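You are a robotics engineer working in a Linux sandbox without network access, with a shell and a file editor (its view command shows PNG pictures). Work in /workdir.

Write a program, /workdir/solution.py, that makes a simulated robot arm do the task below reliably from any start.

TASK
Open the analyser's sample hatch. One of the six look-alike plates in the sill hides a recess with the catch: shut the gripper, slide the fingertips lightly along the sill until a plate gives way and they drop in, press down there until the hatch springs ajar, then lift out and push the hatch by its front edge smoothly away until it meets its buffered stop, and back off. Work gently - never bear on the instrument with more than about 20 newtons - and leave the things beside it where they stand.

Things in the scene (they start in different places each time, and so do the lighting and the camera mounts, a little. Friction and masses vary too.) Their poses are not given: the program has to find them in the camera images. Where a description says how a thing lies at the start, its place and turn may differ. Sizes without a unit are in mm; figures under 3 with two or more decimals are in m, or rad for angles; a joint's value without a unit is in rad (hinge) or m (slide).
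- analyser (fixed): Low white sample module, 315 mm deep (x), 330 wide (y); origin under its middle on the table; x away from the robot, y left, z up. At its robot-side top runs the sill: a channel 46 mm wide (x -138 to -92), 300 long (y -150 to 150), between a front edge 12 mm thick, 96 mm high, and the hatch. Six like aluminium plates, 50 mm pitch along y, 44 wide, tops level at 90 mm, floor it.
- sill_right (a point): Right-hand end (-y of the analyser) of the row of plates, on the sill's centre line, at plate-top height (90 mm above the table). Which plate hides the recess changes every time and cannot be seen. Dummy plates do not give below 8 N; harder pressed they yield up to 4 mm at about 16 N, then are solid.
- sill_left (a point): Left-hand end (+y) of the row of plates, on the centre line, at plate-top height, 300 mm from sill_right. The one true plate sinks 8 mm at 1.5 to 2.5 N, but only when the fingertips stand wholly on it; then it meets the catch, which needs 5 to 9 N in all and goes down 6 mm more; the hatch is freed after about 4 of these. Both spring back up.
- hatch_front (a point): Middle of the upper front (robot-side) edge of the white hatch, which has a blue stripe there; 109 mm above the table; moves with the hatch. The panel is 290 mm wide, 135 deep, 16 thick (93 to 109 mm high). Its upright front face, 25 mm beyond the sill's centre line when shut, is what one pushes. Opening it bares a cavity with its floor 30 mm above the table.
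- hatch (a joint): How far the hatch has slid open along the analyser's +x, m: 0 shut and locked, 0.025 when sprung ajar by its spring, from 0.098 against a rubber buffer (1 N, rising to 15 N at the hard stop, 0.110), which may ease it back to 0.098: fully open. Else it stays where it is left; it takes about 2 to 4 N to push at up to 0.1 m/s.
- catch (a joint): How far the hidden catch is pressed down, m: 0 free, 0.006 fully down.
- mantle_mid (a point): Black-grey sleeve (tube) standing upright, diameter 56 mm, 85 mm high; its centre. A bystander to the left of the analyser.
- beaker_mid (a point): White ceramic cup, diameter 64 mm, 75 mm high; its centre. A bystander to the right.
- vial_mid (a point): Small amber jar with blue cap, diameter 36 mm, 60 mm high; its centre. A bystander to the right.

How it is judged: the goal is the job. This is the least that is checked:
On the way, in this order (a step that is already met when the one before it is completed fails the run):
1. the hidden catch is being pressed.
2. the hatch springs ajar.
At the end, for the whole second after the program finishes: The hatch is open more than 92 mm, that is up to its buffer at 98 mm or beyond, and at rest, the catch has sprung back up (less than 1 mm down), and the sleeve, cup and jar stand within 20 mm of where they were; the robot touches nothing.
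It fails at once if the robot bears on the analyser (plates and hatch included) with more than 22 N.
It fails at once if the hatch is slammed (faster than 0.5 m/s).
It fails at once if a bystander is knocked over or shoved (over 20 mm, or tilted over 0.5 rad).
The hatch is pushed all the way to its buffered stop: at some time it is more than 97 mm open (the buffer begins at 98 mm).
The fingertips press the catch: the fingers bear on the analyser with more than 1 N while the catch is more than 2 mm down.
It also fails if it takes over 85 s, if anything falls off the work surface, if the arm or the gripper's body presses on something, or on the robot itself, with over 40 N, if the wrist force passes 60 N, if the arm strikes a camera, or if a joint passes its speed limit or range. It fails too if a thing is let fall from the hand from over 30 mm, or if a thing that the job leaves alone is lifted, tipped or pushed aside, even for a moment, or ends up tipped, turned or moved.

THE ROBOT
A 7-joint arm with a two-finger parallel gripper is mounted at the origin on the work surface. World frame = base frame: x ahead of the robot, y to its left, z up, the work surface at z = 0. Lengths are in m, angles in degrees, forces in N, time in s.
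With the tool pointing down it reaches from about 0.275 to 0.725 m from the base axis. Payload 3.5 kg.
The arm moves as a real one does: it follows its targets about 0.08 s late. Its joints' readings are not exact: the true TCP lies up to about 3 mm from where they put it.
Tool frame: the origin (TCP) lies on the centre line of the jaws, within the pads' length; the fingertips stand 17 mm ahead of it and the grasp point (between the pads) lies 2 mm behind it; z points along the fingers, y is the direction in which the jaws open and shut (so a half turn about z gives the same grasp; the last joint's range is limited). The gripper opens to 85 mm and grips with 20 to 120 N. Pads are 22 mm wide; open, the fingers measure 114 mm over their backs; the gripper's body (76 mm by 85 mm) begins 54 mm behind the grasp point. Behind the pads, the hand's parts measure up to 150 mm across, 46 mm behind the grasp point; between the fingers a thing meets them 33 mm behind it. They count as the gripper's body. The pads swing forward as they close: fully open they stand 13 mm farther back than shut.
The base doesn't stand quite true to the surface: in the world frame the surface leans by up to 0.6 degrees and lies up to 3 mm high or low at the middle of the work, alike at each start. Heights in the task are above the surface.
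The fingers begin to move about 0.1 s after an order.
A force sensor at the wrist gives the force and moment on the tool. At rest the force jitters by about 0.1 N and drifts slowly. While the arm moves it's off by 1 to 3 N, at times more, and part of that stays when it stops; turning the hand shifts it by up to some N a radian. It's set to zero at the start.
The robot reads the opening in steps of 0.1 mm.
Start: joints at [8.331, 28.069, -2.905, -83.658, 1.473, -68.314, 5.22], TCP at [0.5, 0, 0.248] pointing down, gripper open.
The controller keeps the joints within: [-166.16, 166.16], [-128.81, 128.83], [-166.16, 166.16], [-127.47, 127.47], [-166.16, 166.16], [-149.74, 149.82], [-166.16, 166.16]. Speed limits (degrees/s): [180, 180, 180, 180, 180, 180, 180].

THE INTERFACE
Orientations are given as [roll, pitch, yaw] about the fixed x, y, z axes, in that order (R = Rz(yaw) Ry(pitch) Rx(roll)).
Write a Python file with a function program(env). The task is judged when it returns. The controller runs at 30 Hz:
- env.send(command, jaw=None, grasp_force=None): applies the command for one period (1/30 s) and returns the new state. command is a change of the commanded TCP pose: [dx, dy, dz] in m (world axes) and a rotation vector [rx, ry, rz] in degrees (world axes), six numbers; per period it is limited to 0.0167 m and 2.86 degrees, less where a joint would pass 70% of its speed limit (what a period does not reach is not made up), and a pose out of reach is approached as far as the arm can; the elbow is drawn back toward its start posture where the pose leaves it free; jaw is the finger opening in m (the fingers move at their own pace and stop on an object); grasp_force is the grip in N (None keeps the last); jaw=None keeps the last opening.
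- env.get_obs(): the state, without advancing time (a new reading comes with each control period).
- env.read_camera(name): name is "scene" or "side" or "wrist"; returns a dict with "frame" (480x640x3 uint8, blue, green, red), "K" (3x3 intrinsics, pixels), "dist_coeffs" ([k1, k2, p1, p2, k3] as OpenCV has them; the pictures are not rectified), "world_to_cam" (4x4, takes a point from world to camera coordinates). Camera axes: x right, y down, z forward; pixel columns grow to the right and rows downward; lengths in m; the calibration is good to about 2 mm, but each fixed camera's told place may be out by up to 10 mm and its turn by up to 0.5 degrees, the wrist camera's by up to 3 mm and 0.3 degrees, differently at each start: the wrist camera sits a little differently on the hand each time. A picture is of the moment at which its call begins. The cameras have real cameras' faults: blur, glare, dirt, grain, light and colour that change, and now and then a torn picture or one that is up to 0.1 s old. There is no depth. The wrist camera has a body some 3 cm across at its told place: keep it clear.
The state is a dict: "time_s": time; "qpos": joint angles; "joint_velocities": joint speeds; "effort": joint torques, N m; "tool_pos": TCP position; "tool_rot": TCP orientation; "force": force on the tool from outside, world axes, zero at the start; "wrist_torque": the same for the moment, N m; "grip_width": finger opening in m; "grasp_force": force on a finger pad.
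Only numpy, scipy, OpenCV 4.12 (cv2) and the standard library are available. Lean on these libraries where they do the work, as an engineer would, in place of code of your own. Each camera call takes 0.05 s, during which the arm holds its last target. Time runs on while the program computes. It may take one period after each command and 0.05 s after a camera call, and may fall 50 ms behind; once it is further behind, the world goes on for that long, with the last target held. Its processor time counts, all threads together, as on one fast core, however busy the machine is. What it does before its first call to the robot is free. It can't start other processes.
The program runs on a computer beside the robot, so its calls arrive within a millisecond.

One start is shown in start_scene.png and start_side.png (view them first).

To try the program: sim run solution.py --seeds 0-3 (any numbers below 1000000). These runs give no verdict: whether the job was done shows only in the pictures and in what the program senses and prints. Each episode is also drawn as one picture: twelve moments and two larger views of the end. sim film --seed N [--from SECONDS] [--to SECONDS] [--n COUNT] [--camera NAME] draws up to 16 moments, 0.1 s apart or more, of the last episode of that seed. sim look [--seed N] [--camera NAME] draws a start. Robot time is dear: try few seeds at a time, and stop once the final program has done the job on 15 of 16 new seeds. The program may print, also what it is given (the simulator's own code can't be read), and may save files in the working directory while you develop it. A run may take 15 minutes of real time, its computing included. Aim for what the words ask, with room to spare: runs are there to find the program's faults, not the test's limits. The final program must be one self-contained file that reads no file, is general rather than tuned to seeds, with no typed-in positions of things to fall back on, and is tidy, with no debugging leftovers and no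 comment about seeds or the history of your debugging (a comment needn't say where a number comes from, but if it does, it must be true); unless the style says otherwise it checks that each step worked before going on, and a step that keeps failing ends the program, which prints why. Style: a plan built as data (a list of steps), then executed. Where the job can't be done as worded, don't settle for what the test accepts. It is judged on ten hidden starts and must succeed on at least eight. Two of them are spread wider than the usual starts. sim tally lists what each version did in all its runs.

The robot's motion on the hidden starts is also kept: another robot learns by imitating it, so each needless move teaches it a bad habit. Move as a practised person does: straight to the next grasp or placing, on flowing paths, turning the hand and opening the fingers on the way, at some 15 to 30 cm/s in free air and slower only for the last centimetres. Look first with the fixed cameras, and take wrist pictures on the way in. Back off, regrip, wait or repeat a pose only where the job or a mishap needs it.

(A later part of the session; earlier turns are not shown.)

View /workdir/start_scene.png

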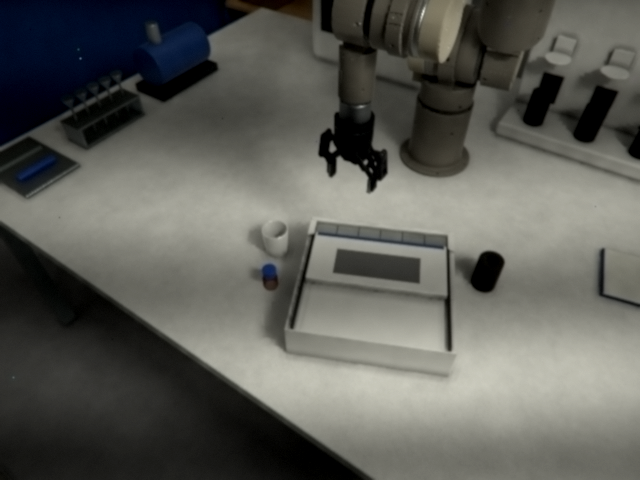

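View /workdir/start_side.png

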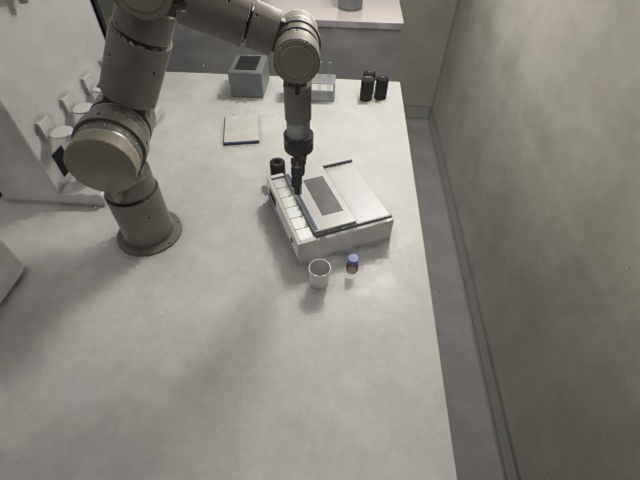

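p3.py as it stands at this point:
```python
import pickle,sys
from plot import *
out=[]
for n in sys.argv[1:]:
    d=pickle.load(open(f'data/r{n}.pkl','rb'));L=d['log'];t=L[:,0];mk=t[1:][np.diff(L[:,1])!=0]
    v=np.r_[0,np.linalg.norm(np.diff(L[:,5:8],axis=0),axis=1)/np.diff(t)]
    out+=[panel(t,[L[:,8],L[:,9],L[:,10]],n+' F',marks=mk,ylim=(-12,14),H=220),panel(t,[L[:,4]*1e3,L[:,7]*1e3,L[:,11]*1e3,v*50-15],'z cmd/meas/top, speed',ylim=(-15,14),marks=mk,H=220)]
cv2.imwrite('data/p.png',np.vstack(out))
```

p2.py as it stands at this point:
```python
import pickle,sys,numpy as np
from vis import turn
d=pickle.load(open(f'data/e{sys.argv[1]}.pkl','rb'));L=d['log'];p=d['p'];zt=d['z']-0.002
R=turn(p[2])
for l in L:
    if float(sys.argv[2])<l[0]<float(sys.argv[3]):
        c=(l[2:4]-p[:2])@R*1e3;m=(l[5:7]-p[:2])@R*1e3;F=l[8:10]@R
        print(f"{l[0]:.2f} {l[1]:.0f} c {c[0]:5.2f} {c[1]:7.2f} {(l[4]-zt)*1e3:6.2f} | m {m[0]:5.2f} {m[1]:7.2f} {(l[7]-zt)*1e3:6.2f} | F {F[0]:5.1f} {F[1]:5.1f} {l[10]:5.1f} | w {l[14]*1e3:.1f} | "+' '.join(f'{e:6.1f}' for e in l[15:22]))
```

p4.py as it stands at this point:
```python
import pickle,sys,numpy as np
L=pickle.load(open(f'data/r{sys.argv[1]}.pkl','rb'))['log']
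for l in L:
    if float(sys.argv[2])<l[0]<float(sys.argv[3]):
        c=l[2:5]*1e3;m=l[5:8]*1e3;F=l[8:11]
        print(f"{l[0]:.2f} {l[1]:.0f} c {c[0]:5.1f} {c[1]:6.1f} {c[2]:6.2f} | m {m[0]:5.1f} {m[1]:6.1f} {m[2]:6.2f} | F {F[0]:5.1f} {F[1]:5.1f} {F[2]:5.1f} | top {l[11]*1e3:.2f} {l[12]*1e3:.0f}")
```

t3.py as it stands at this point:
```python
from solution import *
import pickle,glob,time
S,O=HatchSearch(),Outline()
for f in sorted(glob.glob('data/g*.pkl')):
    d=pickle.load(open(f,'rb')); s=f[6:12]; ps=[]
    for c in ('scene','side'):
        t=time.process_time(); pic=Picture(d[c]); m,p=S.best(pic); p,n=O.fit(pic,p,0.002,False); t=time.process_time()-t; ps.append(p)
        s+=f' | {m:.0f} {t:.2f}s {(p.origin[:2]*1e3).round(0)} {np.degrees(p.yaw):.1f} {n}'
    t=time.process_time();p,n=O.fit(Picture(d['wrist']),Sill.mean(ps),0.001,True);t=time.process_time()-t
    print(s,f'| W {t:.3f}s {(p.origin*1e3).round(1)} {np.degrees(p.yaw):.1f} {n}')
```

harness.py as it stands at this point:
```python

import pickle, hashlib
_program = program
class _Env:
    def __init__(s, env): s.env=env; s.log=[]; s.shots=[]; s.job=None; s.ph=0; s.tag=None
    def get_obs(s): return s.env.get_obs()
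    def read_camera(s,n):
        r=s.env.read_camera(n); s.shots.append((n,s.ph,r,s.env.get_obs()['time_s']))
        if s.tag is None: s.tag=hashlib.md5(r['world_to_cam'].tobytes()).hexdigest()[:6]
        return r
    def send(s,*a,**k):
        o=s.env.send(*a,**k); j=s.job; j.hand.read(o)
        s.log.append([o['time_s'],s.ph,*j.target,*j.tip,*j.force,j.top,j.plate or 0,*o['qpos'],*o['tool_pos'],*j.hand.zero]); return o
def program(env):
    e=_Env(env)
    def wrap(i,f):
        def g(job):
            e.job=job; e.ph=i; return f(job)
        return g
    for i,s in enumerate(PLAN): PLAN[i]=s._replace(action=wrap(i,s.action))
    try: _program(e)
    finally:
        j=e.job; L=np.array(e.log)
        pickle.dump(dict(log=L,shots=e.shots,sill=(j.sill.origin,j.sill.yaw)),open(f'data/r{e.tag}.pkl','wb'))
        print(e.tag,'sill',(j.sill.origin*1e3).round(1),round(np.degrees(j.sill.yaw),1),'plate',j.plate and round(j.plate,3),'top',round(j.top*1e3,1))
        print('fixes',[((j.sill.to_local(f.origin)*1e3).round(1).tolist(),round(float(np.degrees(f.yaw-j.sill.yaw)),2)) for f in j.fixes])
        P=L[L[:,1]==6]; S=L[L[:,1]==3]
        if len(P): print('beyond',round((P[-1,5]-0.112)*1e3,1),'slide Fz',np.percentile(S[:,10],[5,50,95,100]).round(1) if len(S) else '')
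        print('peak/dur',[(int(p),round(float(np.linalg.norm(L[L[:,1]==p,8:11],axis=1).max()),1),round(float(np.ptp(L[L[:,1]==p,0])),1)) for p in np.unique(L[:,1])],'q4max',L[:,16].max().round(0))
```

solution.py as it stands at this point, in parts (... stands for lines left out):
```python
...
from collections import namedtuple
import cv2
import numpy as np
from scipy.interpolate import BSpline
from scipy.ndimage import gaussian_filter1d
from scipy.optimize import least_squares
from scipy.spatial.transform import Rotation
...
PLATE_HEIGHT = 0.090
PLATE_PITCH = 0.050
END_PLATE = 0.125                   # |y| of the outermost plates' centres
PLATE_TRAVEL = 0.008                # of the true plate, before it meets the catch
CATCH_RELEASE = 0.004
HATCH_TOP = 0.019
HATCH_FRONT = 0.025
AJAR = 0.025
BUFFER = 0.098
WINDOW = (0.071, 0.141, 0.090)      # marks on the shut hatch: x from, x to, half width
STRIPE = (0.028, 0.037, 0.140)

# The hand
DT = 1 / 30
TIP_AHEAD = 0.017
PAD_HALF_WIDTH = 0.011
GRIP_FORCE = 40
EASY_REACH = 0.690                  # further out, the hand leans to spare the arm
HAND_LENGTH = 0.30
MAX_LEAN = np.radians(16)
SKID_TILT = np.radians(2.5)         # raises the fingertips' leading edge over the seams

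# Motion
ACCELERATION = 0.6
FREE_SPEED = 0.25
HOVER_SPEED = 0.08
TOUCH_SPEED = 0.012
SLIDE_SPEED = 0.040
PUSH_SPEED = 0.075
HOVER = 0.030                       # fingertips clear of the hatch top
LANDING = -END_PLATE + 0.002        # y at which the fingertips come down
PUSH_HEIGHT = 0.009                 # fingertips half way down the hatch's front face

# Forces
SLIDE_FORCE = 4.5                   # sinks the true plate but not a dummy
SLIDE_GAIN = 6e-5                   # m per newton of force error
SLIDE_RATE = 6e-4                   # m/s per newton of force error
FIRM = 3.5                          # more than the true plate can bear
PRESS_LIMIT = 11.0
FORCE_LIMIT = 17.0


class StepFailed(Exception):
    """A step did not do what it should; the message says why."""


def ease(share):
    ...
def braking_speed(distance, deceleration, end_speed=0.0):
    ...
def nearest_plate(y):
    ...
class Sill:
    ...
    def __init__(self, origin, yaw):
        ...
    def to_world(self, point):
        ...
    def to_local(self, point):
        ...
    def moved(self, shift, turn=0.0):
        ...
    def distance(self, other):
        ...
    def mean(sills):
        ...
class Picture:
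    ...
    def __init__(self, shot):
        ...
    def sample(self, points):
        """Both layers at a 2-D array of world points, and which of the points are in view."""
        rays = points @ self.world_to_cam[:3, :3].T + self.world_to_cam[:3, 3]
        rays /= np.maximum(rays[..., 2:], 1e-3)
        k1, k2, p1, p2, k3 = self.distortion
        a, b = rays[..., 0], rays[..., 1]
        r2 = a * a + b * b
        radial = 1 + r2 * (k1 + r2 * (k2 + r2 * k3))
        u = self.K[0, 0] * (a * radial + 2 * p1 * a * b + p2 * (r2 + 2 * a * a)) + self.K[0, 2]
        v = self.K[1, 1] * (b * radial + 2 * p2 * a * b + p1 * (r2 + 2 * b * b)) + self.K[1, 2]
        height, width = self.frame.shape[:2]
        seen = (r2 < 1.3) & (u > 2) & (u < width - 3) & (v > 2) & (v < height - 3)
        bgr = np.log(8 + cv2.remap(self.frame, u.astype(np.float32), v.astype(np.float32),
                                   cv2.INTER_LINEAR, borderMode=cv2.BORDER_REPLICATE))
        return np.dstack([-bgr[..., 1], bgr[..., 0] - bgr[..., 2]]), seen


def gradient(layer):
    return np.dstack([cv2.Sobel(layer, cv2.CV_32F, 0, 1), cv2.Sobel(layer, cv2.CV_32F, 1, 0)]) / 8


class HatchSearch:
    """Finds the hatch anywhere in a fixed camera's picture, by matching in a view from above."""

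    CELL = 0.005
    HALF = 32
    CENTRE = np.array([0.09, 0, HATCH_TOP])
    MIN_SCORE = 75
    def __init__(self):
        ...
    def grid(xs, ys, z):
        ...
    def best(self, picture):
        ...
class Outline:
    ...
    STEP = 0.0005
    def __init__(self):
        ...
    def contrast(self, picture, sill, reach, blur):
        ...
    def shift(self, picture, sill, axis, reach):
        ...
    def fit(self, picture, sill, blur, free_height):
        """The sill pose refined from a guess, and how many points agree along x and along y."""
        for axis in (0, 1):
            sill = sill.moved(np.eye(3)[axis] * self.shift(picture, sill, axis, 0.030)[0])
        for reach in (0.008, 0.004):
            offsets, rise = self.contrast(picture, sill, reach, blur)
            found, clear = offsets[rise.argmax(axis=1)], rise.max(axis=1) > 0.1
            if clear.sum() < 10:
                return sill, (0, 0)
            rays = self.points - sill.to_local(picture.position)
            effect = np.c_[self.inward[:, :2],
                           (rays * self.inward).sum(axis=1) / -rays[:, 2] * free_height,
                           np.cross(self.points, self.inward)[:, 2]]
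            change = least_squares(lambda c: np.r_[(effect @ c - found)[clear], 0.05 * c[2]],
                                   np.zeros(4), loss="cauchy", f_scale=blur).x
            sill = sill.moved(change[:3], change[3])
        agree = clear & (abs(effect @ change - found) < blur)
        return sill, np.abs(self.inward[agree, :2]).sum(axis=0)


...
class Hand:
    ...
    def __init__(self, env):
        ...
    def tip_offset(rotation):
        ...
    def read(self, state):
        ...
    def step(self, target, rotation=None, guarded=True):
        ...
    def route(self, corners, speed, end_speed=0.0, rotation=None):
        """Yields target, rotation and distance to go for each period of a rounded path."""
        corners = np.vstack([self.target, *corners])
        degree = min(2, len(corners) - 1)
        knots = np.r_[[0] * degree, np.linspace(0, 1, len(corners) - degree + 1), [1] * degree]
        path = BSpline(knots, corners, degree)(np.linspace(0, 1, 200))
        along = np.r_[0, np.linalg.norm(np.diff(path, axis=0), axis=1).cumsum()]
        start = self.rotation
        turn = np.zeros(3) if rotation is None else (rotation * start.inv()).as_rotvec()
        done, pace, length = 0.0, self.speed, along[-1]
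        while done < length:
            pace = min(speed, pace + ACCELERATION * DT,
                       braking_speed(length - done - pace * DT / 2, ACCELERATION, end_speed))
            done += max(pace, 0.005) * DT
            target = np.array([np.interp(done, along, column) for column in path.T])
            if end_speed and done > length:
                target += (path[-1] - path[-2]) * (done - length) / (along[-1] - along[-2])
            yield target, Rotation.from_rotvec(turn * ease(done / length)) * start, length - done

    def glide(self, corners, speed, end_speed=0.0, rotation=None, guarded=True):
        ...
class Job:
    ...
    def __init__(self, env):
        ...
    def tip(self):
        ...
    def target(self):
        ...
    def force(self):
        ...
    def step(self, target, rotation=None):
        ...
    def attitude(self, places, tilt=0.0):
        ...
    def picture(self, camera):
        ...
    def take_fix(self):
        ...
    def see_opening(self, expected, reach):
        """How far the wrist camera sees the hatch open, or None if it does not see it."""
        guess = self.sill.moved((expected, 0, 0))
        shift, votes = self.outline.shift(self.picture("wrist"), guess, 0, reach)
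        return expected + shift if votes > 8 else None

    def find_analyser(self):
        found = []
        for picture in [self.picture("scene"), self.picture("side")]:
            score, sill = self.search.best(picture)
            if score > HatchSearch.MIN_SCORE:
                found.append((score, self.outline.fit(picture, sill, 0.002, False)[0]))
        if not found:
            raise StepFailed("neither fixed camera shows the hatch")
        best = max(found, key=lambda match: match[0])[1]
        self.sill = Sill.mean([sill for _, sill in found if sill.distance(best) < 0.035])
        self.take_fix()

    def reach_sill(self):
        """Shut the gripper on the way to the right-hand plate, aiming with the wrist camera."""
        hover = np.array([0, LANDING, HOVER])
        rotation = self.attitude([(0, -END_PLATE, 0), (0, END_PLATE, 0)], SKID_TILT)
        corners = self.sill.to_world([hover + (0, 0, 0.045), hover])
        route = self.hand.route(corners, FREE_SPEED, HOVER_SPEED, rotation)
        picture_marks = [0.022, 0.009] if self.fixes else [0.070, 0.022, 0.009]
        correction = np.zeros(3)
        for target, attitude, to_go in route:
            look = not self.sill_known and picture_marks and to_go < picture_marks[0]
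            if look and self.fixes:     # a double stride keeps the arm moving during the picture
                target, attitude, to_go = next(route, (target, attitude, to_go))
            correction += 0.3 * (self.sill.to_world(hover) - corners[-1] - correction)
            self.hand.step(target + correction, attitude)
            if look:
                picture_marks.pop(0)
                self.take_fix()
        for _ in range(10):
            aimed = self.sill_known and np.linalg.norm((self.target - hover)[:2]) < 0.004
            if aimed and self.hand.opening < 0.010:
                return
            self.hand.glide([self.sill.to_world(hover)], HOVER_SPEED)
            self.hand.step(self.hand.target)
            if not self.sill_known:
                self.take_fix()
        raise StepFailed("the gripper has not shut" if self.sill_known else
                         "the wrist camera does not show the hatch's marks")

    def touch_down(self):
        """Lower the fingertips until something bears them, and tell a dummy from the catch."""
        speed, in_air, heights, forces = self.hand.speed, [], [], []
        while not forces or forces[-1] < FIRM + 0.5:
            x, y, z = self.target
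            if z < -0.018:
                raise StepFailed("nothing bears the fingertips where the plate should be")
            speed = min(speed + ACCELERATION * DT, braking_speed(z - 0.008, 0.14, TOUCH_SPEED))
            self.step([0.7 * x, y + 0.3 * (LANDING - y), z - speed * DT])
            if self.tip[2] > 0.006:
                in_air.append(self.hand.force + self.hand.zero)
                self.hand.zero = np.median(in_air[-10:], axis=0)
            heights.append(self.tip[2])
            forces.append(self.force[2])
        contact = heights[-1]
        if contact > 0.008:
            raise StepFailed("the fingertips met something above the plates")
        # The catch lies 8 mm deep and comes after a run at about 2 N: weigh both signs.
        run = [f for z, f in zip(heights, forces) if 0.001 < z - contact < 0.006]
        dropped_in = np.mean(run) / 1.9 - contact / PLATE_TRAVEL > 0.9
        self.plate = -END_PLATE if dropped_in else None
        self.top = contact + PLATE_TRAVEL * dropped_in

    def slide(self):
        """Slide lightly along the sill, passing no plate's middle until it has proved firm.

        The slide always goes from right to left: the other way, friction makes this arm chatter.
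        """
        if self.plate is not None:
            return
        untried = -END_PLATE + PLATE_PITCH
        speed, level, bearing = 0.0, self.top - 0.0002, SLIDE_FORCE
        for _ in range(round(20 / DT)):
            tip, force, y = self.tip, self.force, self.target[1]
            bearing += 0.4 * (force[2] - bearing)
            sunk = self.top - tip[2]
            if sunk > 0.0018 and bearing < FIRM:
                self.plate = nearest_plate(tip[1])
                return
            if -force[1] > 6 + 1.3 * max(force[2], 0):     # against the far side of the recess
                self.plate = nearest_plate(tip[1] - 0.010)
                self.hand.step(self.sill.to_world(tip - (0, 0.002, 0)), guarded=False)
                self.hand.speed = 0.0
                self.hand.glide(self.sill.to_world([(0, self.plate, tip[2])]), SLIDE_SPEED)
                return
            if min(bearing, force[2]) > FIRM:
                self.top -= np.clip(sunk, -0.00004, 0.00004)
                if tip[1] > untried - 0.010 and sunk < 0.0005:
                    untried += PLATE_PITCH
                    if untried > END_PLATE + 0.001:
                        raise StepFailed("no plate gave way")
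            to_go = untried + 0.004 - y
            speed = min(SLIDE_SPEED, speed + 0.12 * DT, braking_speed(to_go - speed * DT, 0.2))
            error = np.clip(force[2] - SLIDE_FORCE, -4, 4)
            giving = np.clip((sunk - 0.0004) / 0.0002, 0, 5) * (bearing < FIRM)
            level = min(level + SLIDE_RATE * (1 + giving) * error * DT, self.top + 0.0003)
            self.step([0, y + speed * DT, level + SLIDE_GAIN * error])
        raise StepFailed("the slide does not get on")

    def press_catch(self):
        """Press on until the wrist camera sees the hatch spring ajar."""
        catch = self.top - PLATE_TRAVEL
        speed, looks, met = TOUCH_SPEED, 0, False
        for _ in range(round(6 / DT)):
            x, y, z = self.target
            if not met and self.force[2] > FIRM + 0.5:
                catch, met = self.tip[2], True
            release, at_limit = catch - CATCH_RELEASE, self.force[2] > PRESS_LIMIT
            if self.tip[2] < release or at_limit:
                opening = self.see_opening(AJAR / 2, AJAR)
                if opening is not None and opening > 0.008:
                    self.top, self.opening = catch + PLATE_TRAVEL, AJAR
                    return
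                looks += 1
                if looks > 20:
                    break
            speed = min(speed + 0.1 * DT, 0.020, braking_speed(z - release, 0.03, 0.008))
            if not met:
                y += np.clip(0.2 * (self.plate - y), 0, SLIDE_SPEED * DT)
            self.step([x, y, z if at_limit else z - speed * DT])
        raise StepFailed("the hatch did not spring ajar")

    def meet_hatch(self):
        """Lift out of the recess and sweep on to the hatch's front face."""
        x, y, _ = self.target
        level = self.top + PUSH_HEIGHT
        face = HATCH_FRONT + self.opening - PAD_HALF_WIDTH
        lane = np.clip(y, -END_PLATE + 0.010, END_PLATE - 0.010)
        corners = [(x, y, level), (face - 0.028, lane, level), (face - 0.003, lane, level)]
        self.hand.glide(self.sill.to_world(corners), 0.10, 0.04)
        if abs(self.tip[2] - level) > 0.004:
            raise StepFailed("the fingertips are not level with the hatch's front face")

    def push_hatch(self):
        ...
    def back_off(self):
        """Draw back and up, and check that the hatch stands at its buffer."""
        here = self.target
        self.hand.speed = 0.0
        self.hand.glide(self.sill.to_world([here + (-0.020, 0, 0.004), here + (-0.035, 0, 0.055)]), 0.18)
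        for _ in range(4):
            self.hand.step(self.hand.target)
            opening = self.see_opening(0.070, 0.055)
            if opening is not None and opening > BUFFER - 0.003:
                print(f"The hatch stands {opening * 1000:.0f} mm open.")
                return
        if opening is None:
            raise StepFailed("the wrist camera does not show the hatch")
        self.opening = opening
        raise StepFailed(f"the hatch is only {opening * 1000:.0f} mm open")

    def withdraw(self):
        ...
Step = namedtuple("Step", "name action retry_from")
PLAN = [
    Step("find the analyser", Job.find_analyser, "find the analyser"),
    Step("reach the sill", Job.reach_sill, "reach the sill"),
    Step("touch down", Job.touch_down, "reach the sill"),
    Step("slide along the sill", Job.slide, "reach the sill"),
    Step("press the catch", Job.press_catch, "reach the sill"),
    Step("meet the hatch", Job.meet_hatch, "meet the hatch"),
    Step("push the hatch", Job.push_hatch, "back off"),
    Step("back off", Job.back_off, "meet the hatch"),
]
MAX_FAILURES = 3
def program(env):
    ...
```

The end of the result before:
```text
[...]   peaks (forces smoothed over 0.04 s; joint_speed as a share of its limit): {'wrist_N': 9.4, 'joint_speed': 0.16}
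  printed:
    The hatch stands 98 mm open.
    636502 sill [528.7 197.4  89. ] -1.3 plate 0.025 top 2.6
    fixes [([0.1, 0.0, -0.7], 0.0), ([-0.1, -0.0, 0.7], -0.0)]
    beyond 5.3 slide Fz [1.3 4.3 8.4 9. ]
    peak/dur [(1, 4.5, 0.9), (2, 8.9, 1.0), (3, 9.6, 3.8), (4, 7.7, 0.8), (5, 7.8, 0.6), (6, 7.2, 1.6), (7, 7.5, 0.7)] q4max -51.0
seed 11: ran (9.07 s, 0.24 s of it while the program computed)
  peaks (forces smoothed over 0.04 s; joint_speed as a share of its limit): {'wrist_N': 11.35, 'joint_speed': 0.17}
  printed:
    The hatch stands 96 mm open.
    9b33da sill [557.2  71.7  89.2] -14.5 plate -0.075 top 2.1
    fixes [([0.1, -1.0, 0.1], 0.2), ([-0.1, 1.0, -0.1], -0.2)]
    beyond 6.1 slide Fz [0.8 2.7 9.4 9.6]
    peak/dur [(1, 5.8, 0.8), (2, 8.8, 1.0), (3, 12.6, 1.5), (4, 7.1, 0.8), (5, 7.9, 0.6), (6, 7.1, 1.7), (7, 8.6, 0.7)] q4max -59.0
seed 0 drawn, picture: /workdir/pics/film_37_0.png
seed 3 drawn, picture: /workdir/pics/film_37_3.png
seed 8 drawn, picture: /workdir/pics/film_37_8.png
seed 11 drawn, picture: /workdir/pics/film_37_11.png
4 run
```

```bash
cd /workdir; python3 p3.py c615dd 636502 9b33da; python3 p2.py ce1013 0 1.2 | awk '{printf "%s:%s ", $1,$19}'; python3 p4.py 9b33da 2.1 3.3
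```

View /workdir/data/p.png

```text
0.28:85.4 0.31:85.4 0.34:85.4 0.38:82.0 0.41:77.7 0.44:73.2 0.47:68.7 0.51:63.9 0.54:59.0 0.57:54.1 0.61:49.0 0.64:43.9 0.68:38.8 0.71:33.6 0.74:28.2 0.78:22.8 0.81:17.5 0.84:12.3 0.88:7.1 0.91:2.1 0.94:0.2 0.97:0.0 1.01:0.0 1.04:0.0 1.07:0.0 1.11:0.0 1.14:0.0 1.18:0.0 2.11 2 c   0.0 -123.0   2.58 | m   0.3 -124.0   3.81 | F   0.2   0.3   0.7 | top 0.00 0
2.14 2 c   0.0 -123.0   2.18 | m   0.3 -124.1   3.38 | F   0.6   0.1   0.4 | top 0.00 0
2.17 2 c   0.0 -123.0   1.78 | m   0.3 -124.1   2.97 | F   0.5   0.1  -0.3 | top 0.00 0
2.21 2 c   0.0 -123.0   1.38 | m   0.3 -124.1   2.56 | F   0.5   0.1   0.5 | top 0.00 0
2.24 2 c   0.0 -123.0   0.98 | m   0.3 -124.2   2.32 | F  -1.4   0.3   8.6 | top 0.00 0
2.27 3 c  -0.0 -122.9   2.44 | m   0.3 -124.2   2.29 | F  -2.1   0.7   9.1 | top 2.32 0
2.31 3 c   0.0 -122.6   2.52 | m   0.3 -124.2   2.22 | F  -2.1  -0.0   9.3 | top 2.29 0
2.34 3 c  -0.0 -122.2   2.60 | m   0.3 -124.2   2.11 | F  -1.8   0.0   9.0 | top 2.25 0
2.38 3 c   0.0 -121.7   2.68 | m   0.3 -124.1   2.12 | F  -2.1  -0.1   9.2 | top 2.21 0
2.41 3 c  -0.0 -121.0   2.71 | m   0.3 -124.1   2.16 | F  -2.0  -0.8   9.4 | top 2.17 0
2.44 3 c  -0.0 -120.2   2.70 | m   0.3 -124.1   2.17 | F  -1.9  -0.8   9.5 | top 2.16 0
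2.48 3 c  -0.0 -119.3   2.71 | m   0.3 -124.1   2.14 | F  -1.3  -1.8   9.6 | top 2.17 0
2.51 3 c  -0.0 -118.2   2.68 | m   0.3 -124.0   2.16 | F  -1.1  -3.7   9.5 | top 2.14 0
2.54 3 c  -0.0 -117.0   2.70 | m   0.3 -123.9   2.25 | F  -0.9  -6.2   9.4 | top 2.16 0
2.58 3 c   0.0 -115.7   2.74 | m   0.3 -123.8   2.34 | F  -0.3  -8.7   9.1 | top 2.20 0
2.61 3 c   0.0 -114.3   2.78 | m   0.3 -123.3   2.34 | F   0.1  -7.7   8.3 | top 2.24 0
2.64 3 c  -0.0 -113.0   2.80 | m   0.2 -122.3   2.34 | F   1.0  -8.1   8.7 | top 2.28 0
2.67 3 c   0.0 -111.7   2.86 | m   0.1 -120.8   2.35 | F   0.5  -6.8   7.2 | top 2.32 0
2.71 3 c   0.0 -110.3   2.81 | m  -0.1 -119.2   2.35 | F   0.4  -7.1   7.3 | top 2.35 0
2.74 3 c  -0.0 -109.0   2.81 | m  -0.1 -117.6   2.36 | F   0.3  -6.3   6.1 | top 2.35 0
2.77 3 c   0.0 -107.7   2.76 | m  -0.2 -115.9   2.38 | F   0.5  -5.1   6.3 | top 2.36 0
2.81 3 c   0.0 -106.3   2.78 | m  -0.2 -114.2   2.39 | F   2.2  -5.1   5.0 | top 2.38 0
2.84 3 c  -0.0 -105.0   2.71 | m  -0.2 -112.5   2.41 | F   0.8  -3.6   4.1 | top 2.39 0
2.88 3 c   0.0 -103.7   2.66 | m  -0.2 -110.7   2.42 | F   0.4  -3.4   2.7 | top 2.41 0
2.91 3 c   0.0 -102.3   2.53 | m  -0.3 -108.9   2.46 | F  -0.2  -1.8   1.9 | top 2.41 0
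2.94 3 c  -0.0 -101.0   2.43 | m  -0.3 -106.9   2.47 | F   0.5  -1.4   2.0 | top 2.41 0
2.98 3 c   0.0  -99.7   2.39 | m  -0.2 -105.1   2.44 | F   0.0  -2.0   2.6 | top 2.41 0
3.01 3 c   0.0  -98.3   2.39 | m  -0.1 -103.5   2.45 | F   0.2  -1.6   2.2 | top 2.41 0
3.04 3 c  -0.0  -97.0   2.32 | m  -0.0 -102.1   2.45 | F   0.5  -2.0   2.2 | top 2.41 0
3.08 3 c  -0.0  -95.7   2.27 | m   0.0 -100.7   2.44 | F   0.3  -2.4   2.7 | top 2.41 0
3.11 3 c   0.0  -94.3   2.27 | m   0.1  -99.3   2.44 | F  -0.0  -2.4   2.7 | top 2.41 0
3.14 3 c  -0.0  -93.0   2.23 | m   0.1  -97.8   2.43 | F  -0.3  -2.4   2.9 | top 2.41 0
3.17 3 c  -0.0  -91.7   2.21 | m   0.2  -96.4   2.43 | F  -0.5  -2.7   2.0 | top 2.41 0
3.21 3 c   0.0  -90.3   2.11 | m   0.2  -94.9   2.43 | F   0.0  -2.9   2.4 | top 2.41 0
3.24 3 c   0.0  -89.0   2.09 | m   0.2  -93.6   2.44 | F   0.4  -3.5   2.9 | top 2.41 0
3.27 3 c  -0.0  -87.7   2.09 | m   0.2  -92.2   2.44 | F   0.2  -2.8   2.3 | top 2.41 0
```

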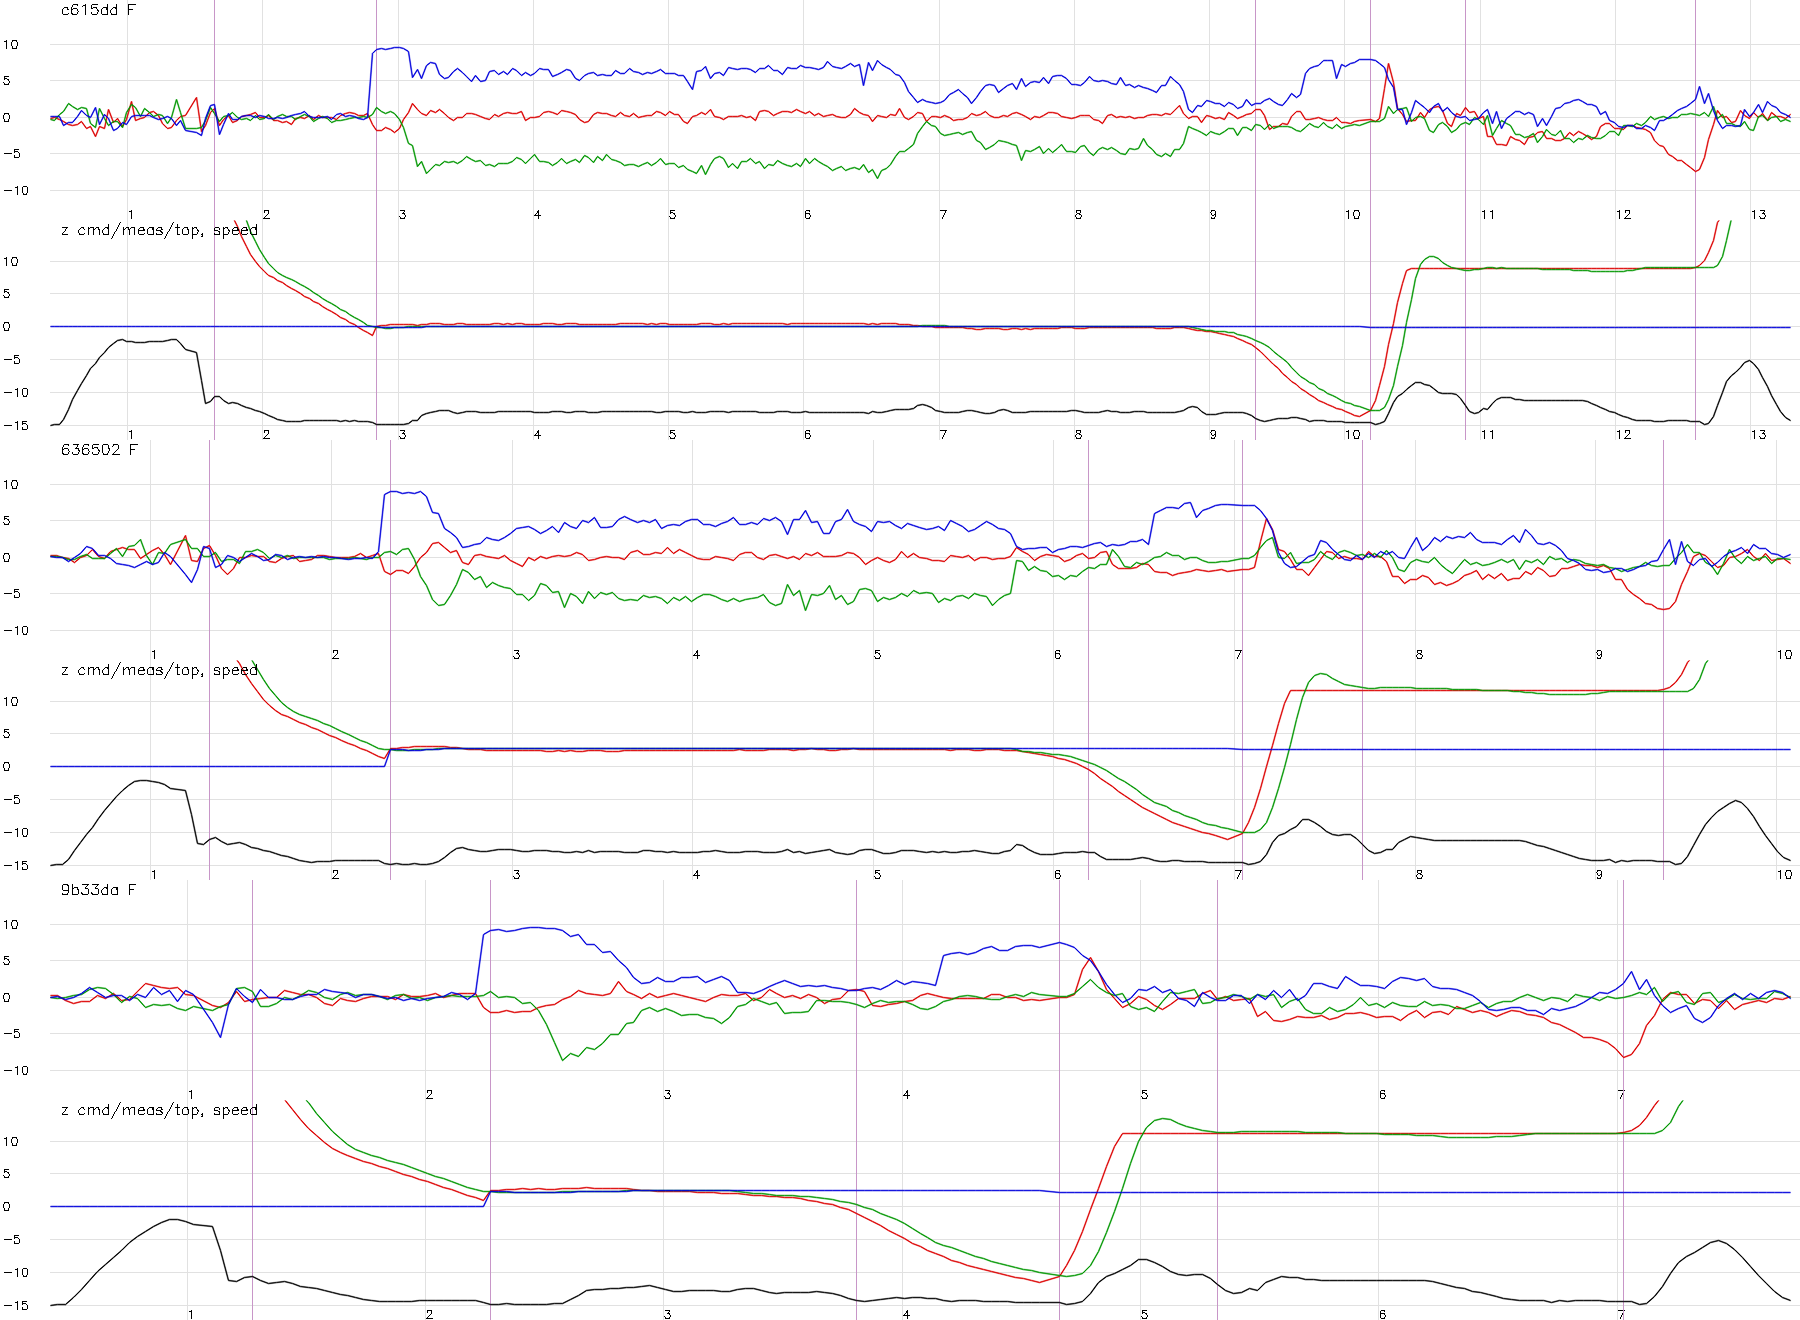

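```bash
cd /workdir; python3 - <<'E'
s=open('solution.py').read()
def rep(a,b):
    global s
    assert s.count(a)==1,a
    s=s.replace(a,b)
def between(a,b,new):
    global s
    i=s.index(a); j=s.index(b,i); s=s[:i]+new+s[j:]
between("        rays = points @ self.world_to_cam","        return np.dstack([-bgr","""        rays = points @ self.world_to_cam[:3, :3].T + self.world_to_cam[:3, 3]
        pixels, _ = cv2.projectPoints(rays.reshape(-1, 3), np.zeros(3), np.zeros(3),
                                      self.K, self.distortion)
        pixels = pixels.reshape(*rays.shape[:2], 2).astype(np.float32)
        height, width = self.frame.shape[:2]
        seen = ((pixels > 2) & (pixels < (width - 3, height - 3))).all(axis=2)
        seen &= np.hypot(rays[..., 0], rays[..., 1]) < 1.15 * rays[..., 2]
        bgr = np.log(8 + cv2.remap(self.frame, pixels, None, cv2.INTER_LINEAR,
                                   borderMode=cv2.BORDER_REPLICATE))
""")
rep("axis, 0.030)[0]","axis, 0.036)[0]")
rep("ACCELERATION = 0.6\n","ACCELERATION = 0.6\nDECELERATION = 0.4\n")
rep("pace * DT / 2, ACCELERATION, end_speed","pace * DT / 2, DECELERATION, end_speed")
rep("[0.022, 0.009] if self.fixes else [0.070, 0.022, 0.009]","[0.014, 0.004] if self.fixes else [0.070, 0.014, 0.004]")
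rep("        while not forces or forces[-1] < FIRM + 0.5:\n","        while not forces or forces[-1] < (CONTACT if heights[-1] < 0.008 else 2 * CONTACT):\n")
rep("self.force[2] > FIRM + 0.5","self.force[2] > CONTACT")
rep("PRESS_LIMIT = 11.0\n","CONTACT = 4.0                       # a dummy or the catch has been met\nPRESS_LIMIT = 11.0\n")
rep("PLATE_TRAVEL > 0.9","PLATE_TRAVEL > 0.8")
rep("""            level = min(level + SLIDE_RATE * (1 + giving) * error * DT, self.top + 0.0003)
""","""            ceiling = self.top + min(0.0003 + 0.01 * (y - LANDING), 0.001)
            level = min(level + SLIDE_RATE * (1 + giving) * error * DT, ceiling)
""")
rep("        x, y, _ = self.target\n        level","        x, y, z = self.target\n        level")
rep("[(x, y, level), (face - 0.028, lane, level), (face - 0.003, lane, level)]","""[(min(x, face - 0.028), y, max(z, level)),
                   (face - 0.028, lane, level), (face - 0.003, lane, level)]""")
rep("opening > BUFFER - 0.003","opening > BUFFER - 0.004")
open('solution.py','w').write(s)
E
python3 t3.py | cut -c1-170; cat > t4.py <<'E'
from solution import *
import pickle,glob
S,O=HatchSearch(),Outline()
print('false peaks (analyser painted out)')
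r=[]
for f in sorted(glob.glob('data/g*.pkl')):
    d=pickle.load(open(f,'rb'))
    for c in ('scene','side'):
        pic=Picture(d[c]); m,p=S.best(pic)
        T=pic.world_to_cam
        box=p.to_world([(x,y,z) for x in(-.05,.29) for y in(-.18,.18) for z in(-.09,.02)])
        uv=cv2.projectPoints(box,cv2.Rodrigues(T[:3,:3])[0],T[:3,3],pic.K,pic.distortion)[0].astype(np.int32)
        m_=np.zeros((480,640),np.uint8); cv2.fillConvexPoly(m_,cv2.convexHull(uv),255)
        sh=dict(d[c]); sh['frame']=cv2.inpaint(d[c]['frame'],m_,3,cv2.INPAINT_TELEA)
        r.append(round(S.best(Picture(sh))[0]))
print(r)
for f in sorted(glob.glob('data/r*.pkl')):
    d=pickle.load(open(f,'rb')); sill=Sill(*d['sill']); o=[]
    for n,ph,sh,t in d['shots']:
        if ph in (4,7):
            e,re=(0.0125,0.025) if ph==4 else (0.07,0.055)
            a,v=O.shift(Picture(sh),sill.moved((e,0,0)),0,re); o.append((ph,round(float((a+e)*1e3),1),round(float(v))))
    print(f,o)
E
python3 t4.py
```

```text
00d520 | 118 0.14s [449. -61.] -14.6 [36. 28.] | 123 0.13s [445. -74.] -14.8 [91. 32.] | W 0.016s [446.  -71.5  91.2] -15.1 [91. 29.]
16b60d | 101 0.13s [557.  98.] -18.1 [36. 28.] | 122 0.13s [560. 101.] -17.9 [89. 28.] | W 0.017s [566.9  98.8  88.5] -18.1 [70. 17.]
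1dc03a | 129 0.13s [579.  52.] 8.9 [89. 36.] | 124 0.13s [583.  56.] 9.1 [90. 32.] | W 0.016s [588.6  47.1  91.4] 9.1 [58.  8.]
2954bf | 124 0.13s [491.  23.] 5.8 [50. 28.] | 98 0.13s [490.  21.] 6.0 [44. 25.] | W 0.018s [491.4  18.3  92.9] 6.1 [92. 36.]
319ef3 | 99 0.13s [ 480. -136.] -5.0 [36. 28.] | 113 0.13s [ 479. -123.] -5.5 [92. 32.] | W 0.014s [ 473.6 -137.2   92.3] -5.3 [65. 18.]
44924f | 118 0.13s [501. -42.] 21.1 [36. 28.] | 123 0.13s [503. -46.] 20.9 [91. 28.] | W 0.016s [498.2 -44.8  92.2] 21.1 [88. 33.]
636502 | 123 0.13s [539. 196.] -1.4 [59. 28.] | 121 0.13s [529. 187.] -1.3 [87. 28.] | W 0.016s [528.8 197.5  88.3] -1.3 [51. 14.]
7c0619 | 121 0.13s [540.  53.] -6.3 [47. 28.] | 109 0.13s [537.  54.] -6.4 [56. 28.] | W 0.017s [544.9  44.7  92.2] -6.9 [74. 20.]
9b33da | 93 0.13s [555.  68.] -14.1 [36. 28.] | 119 0.13s [560.  83.] -13.9 [91. 28.] | W 0.015s [557.1  70.7  89.3] -14.3 [74. 17.]
a1091f | 118 0.13s [508. -42.] -6.1 [59. 28.] | 112 0.13s [504. -32.] -5.9 [84. 28.] | W 0.016s [506.2 -49.9  89. ] -6.0 [85. 34.]
b55dfd | 114 0.13s [545. 154.] 10.8 [47. 28.] | 125 0.13s [529. 160.] 11.3 [90. 28.] | W 0.015s [541.  150.8  90.8] 10.8 [62.  8.]
c615dd | 119 0.13s [501. -63.] -10.6 [36. 28.] | 114 0.13s [510. -58.] -10.5 [82. 28.] | W 0.016s [512.8 -62.   90.8] -10.5 [78. 24.]
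cb83fc | 105 0.13s [564.  -7.] 8.9 [36. 28.] | 73 0.13s [573.  -8.] 9.0 [23. 12.] | W 0.016s [561.3 -21.   90.5] 8.5 [74. 14.]
cc1743 | 126 0.13s [578.  53.] -4.3 [62. 32.] | 121 0.13s [576.  68.] -4.8 [89. 28.] | W 0.017s [581.6  57.2  89.3] -5.0 [60.  8.]
ce1013 | 127 0.13s [583.  96.] 0.8 [87. 28.] | 123 0.13s [579.  86.] 0.5 [89. 28.] | W 0.015s [575.7  92.7  87.6] 0.8 [74.  4.]
d713ba | 130 0.13s [496. 117.] -1.1 [53. 28.] | 98 0.13s [495. 122.] -1.1 [34. 16.] | W 0.017s [501.1 111.3  92.6] -1.2 [87. 32.]
false peaks (analyser painted out)
[55, 64, 51, 64, 54, 60, 54, 57, 64, 68, 55, 55, 65, 58, 45, 60, 58, 61, 40, 57, 48, 64, 42, 63, 58, 63, 50, 59, 39, 64, 53, 53]
data/r44924f.pkl [(4, 17.5, 32), (7, 97.5, 52)]
data/r636502.pkl [(4, 22.5, 40), (7, 97.5, 55)]
data/r9b33da.pkl [(4, 22.5, 44), (7, 96.5, 60)]
data/rc615dd.pkl [(4, 22.5, 14), (7, 98.0, 35)]
data/rcb83fc.pkl [(4, 21.0, 18), (7, 97.5, 38)]
data/rce1013.pkl [(4, 20.5, 45), (7, 97.0, 60)]
```

```bash
cd /workdir; python3 -c "
import pickle,cv2,numpy as np
r=[]
for n in ('c615dd','44924f'):
    d=pickle.load(open(f'data/r{n}.pkl','rb'))
    r.append(np.hstack([[s[2]['frame'] for s in d['shots'] if s[1]==p][-1] for p in (1,4,7)]))
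cv2.imwrite('data/m.png',np.vstack(r))"
```

View /workdir/data/m.png

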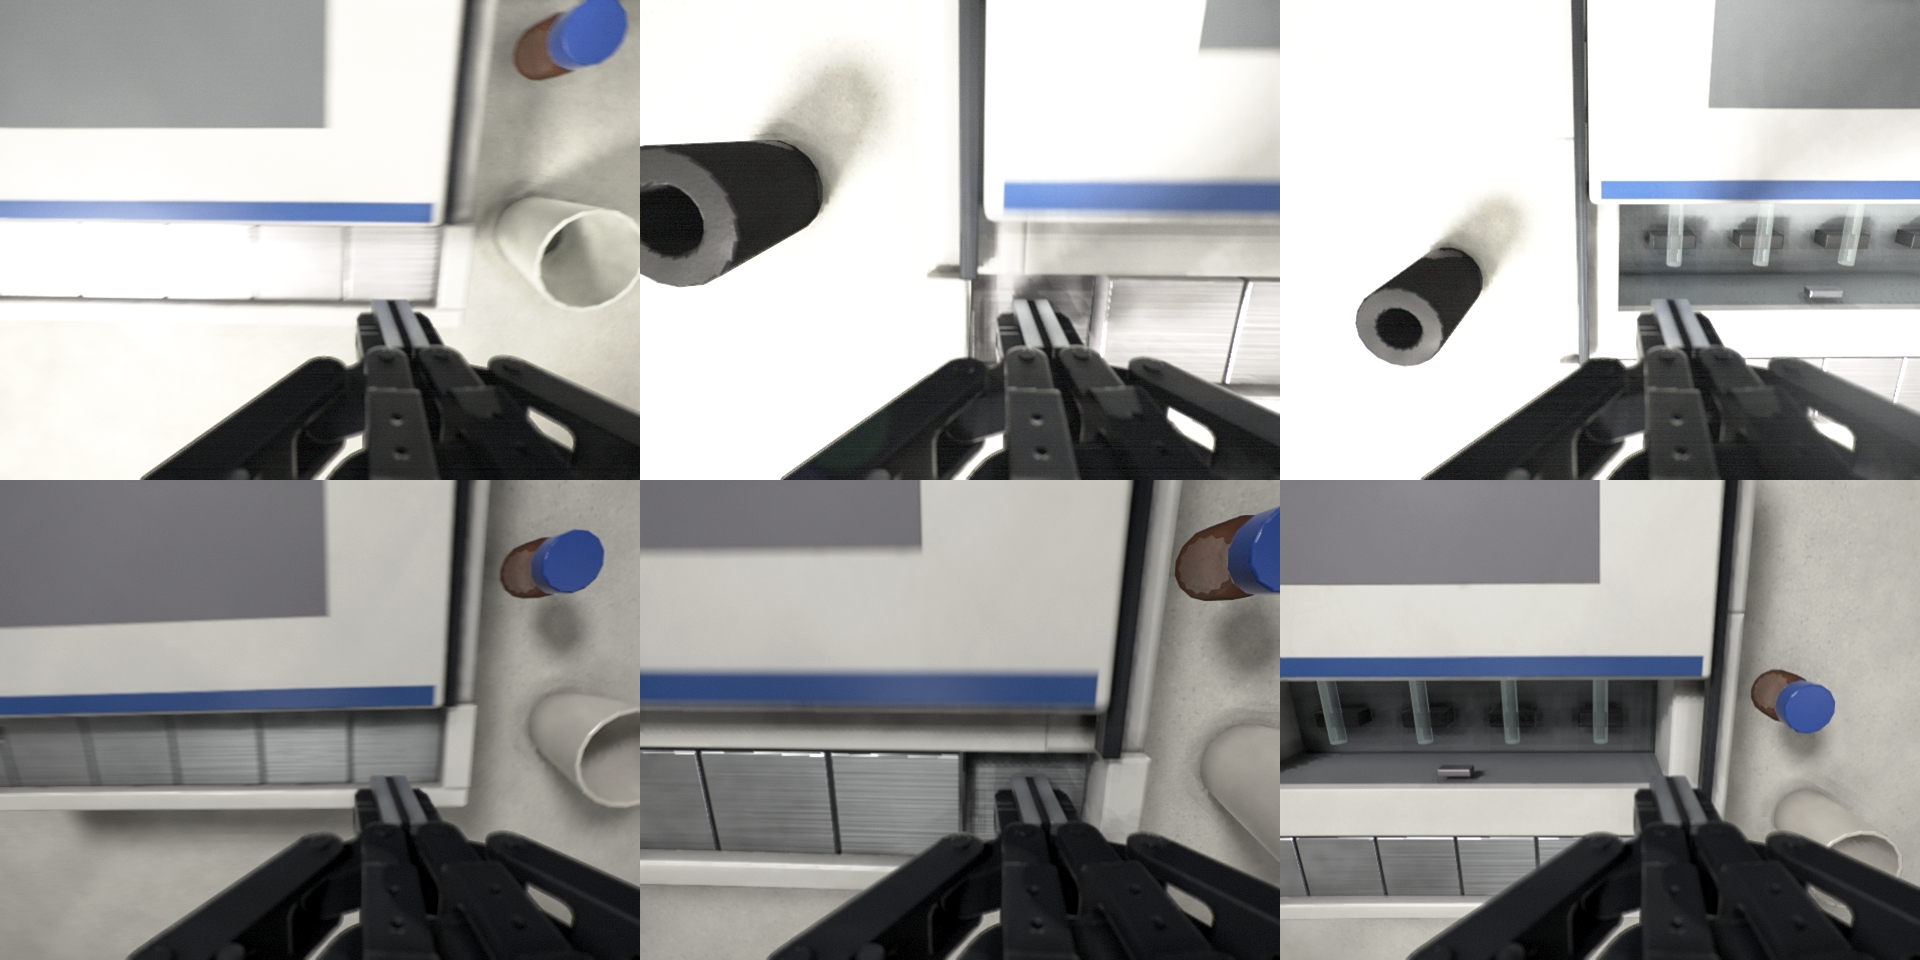

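```bash
cd /workdir; sed -i 's/if votes > 8 else/if votes > 6 else/; s/MIN_SCORE = 75/MIN_SCORE = 72/' solution.py
python3 - <<'E'
h=open('harness.py').read()
h=h.replace("    try: _program(e)\n","""    try:
        _program(e)
        j=e.job; o=[]
        for k in range(5):
            f,_=j.outline.fit(Picture(env.read_camera('wrist')),j.sill.moved((0.098,0,0)),0.001,False); o.append(round(float(j.sill.to_local(f.origin)[0]*1e3),2))
            for _ in range(5): env.send([0]*6)
        print('after',o)
""")
open('harness.py','w').write(h)
E
(sed 's/^EASY_REACH = 0.690/EASY_REACH = 0.570/' solution.py; cat harness.py) > devA.py
(python3 - <<'E'
s=open('/workdir/solution.py').read()
s=s.replace("< 0.035])\n        self.take_fix()","< 0.035]).moved((0.008,-0.008,0))").replace("PLATE_TRAVEL > 0.8","PLATE_TRAVEL > 8")
print(s)
E
cat harness.py) > devB.py
sim run devA.py --seeds 2,8; sim run devB.py --seeds 3
```

```text
seed 2: ran (16.22 s, 0.23 s of it while the program computed)
  peaks (forces smoothed over 0.04 s; joint_speed as a share of its limit): {'wrist_N': 8.52, 'joint_speed': 0.22}
  printed:
    The hatch stands 98 mm open.
    after [97.8, 97.84, 97.79, 97.82, 97.89]
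    cb83fc sill [561.  -21.1  89.7] 8.5 plate 0.125 top 1.3
    fixes [([0.3, -0.0, 1.0], -0.03), ([-0.3, 0.0, -1.0], 0.03)]
    beyond 7.5 slide Fz [1.3 4.5 5.7 9.3]
    peak/dur [(1, 4.2, 1.1), (2, 6.7, 1.1), (3, 9.5, 7.0), (4, 8.1, 0.7), (5, 8.0, 0.7), (6, 6.9, 1.8), (7, 7.7, 0.8)] q4max -77.0
seed 8: ran (12.74 s, 0.26 s of it while the program computed)
  peaks (forces smoothed over 0.04 s; joint_speed as a share of its limit): {'wrist_N': 9.23, 'joint_speed': 0.36}
  printed:
    The hatch stands 98 mm open.
    after [97.98, 98.04, 98.03, 97.94, 97.95]
    636502 sill [528.9 197.2  89.3] -1.3 plate 0.025 top 1.8
    fixes [([-0.1, 0.3, -1.0], 0.03), ([0.1, -0.3, 1.0], -0.03)]
    beyond 5.7 slide Fz [1.2 4.2 6.1 9.3]
    peak/dur [(1, 3.1, 0.9), (2, 9.3, 1.1), (3, 9.6, 3.9), (4, 7.7, 0.7), (5, 7.2, 0.6), (6, 8.4, 1.6), (7, 8.7, 0.8)] q4max -74.0
seed 2 drawn, picture: /workdir/pics/film_39_2.png
seed 8 drawn, picture: /workdir/pics/film_39_8.png
2 run
seed 3: ran (10.62 s, 0.28 s of it while the program computed)
  peaks (forces smoothed over 0.04 s; joint_speed as a share of its limit): {'wrist_N': 13.3, 'joint_speed': 0.31}
  printed:
    The hatch stands 98 mm open.
    after [97.68, 97.7, 97.71, 97.69, 97.73]
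    44924f sill [497.7 -45.3  91. ] 21.1 plate -0.125 top -0.1
    fixes [([-0.2, -0.1, -0.7], 0.05), ([0.2, 0.1, 0.7], -0.05)]
    beyond 3.9 slide Fz [1.1 5.7 6.7 6.8]
    peak/dur [(1, 4.5, 1.2), (2, 6.1, 1.8), (3, 15.8, 1.1), (4, 10.6, 0.4), (5, 10.2, 0.7), (6, 7.1, 1.6), (7, 8.3, 0.8)] q4max -59.0
seed 3 drawn, picture: /workdir/pics/film_40_3.png
1 run
```

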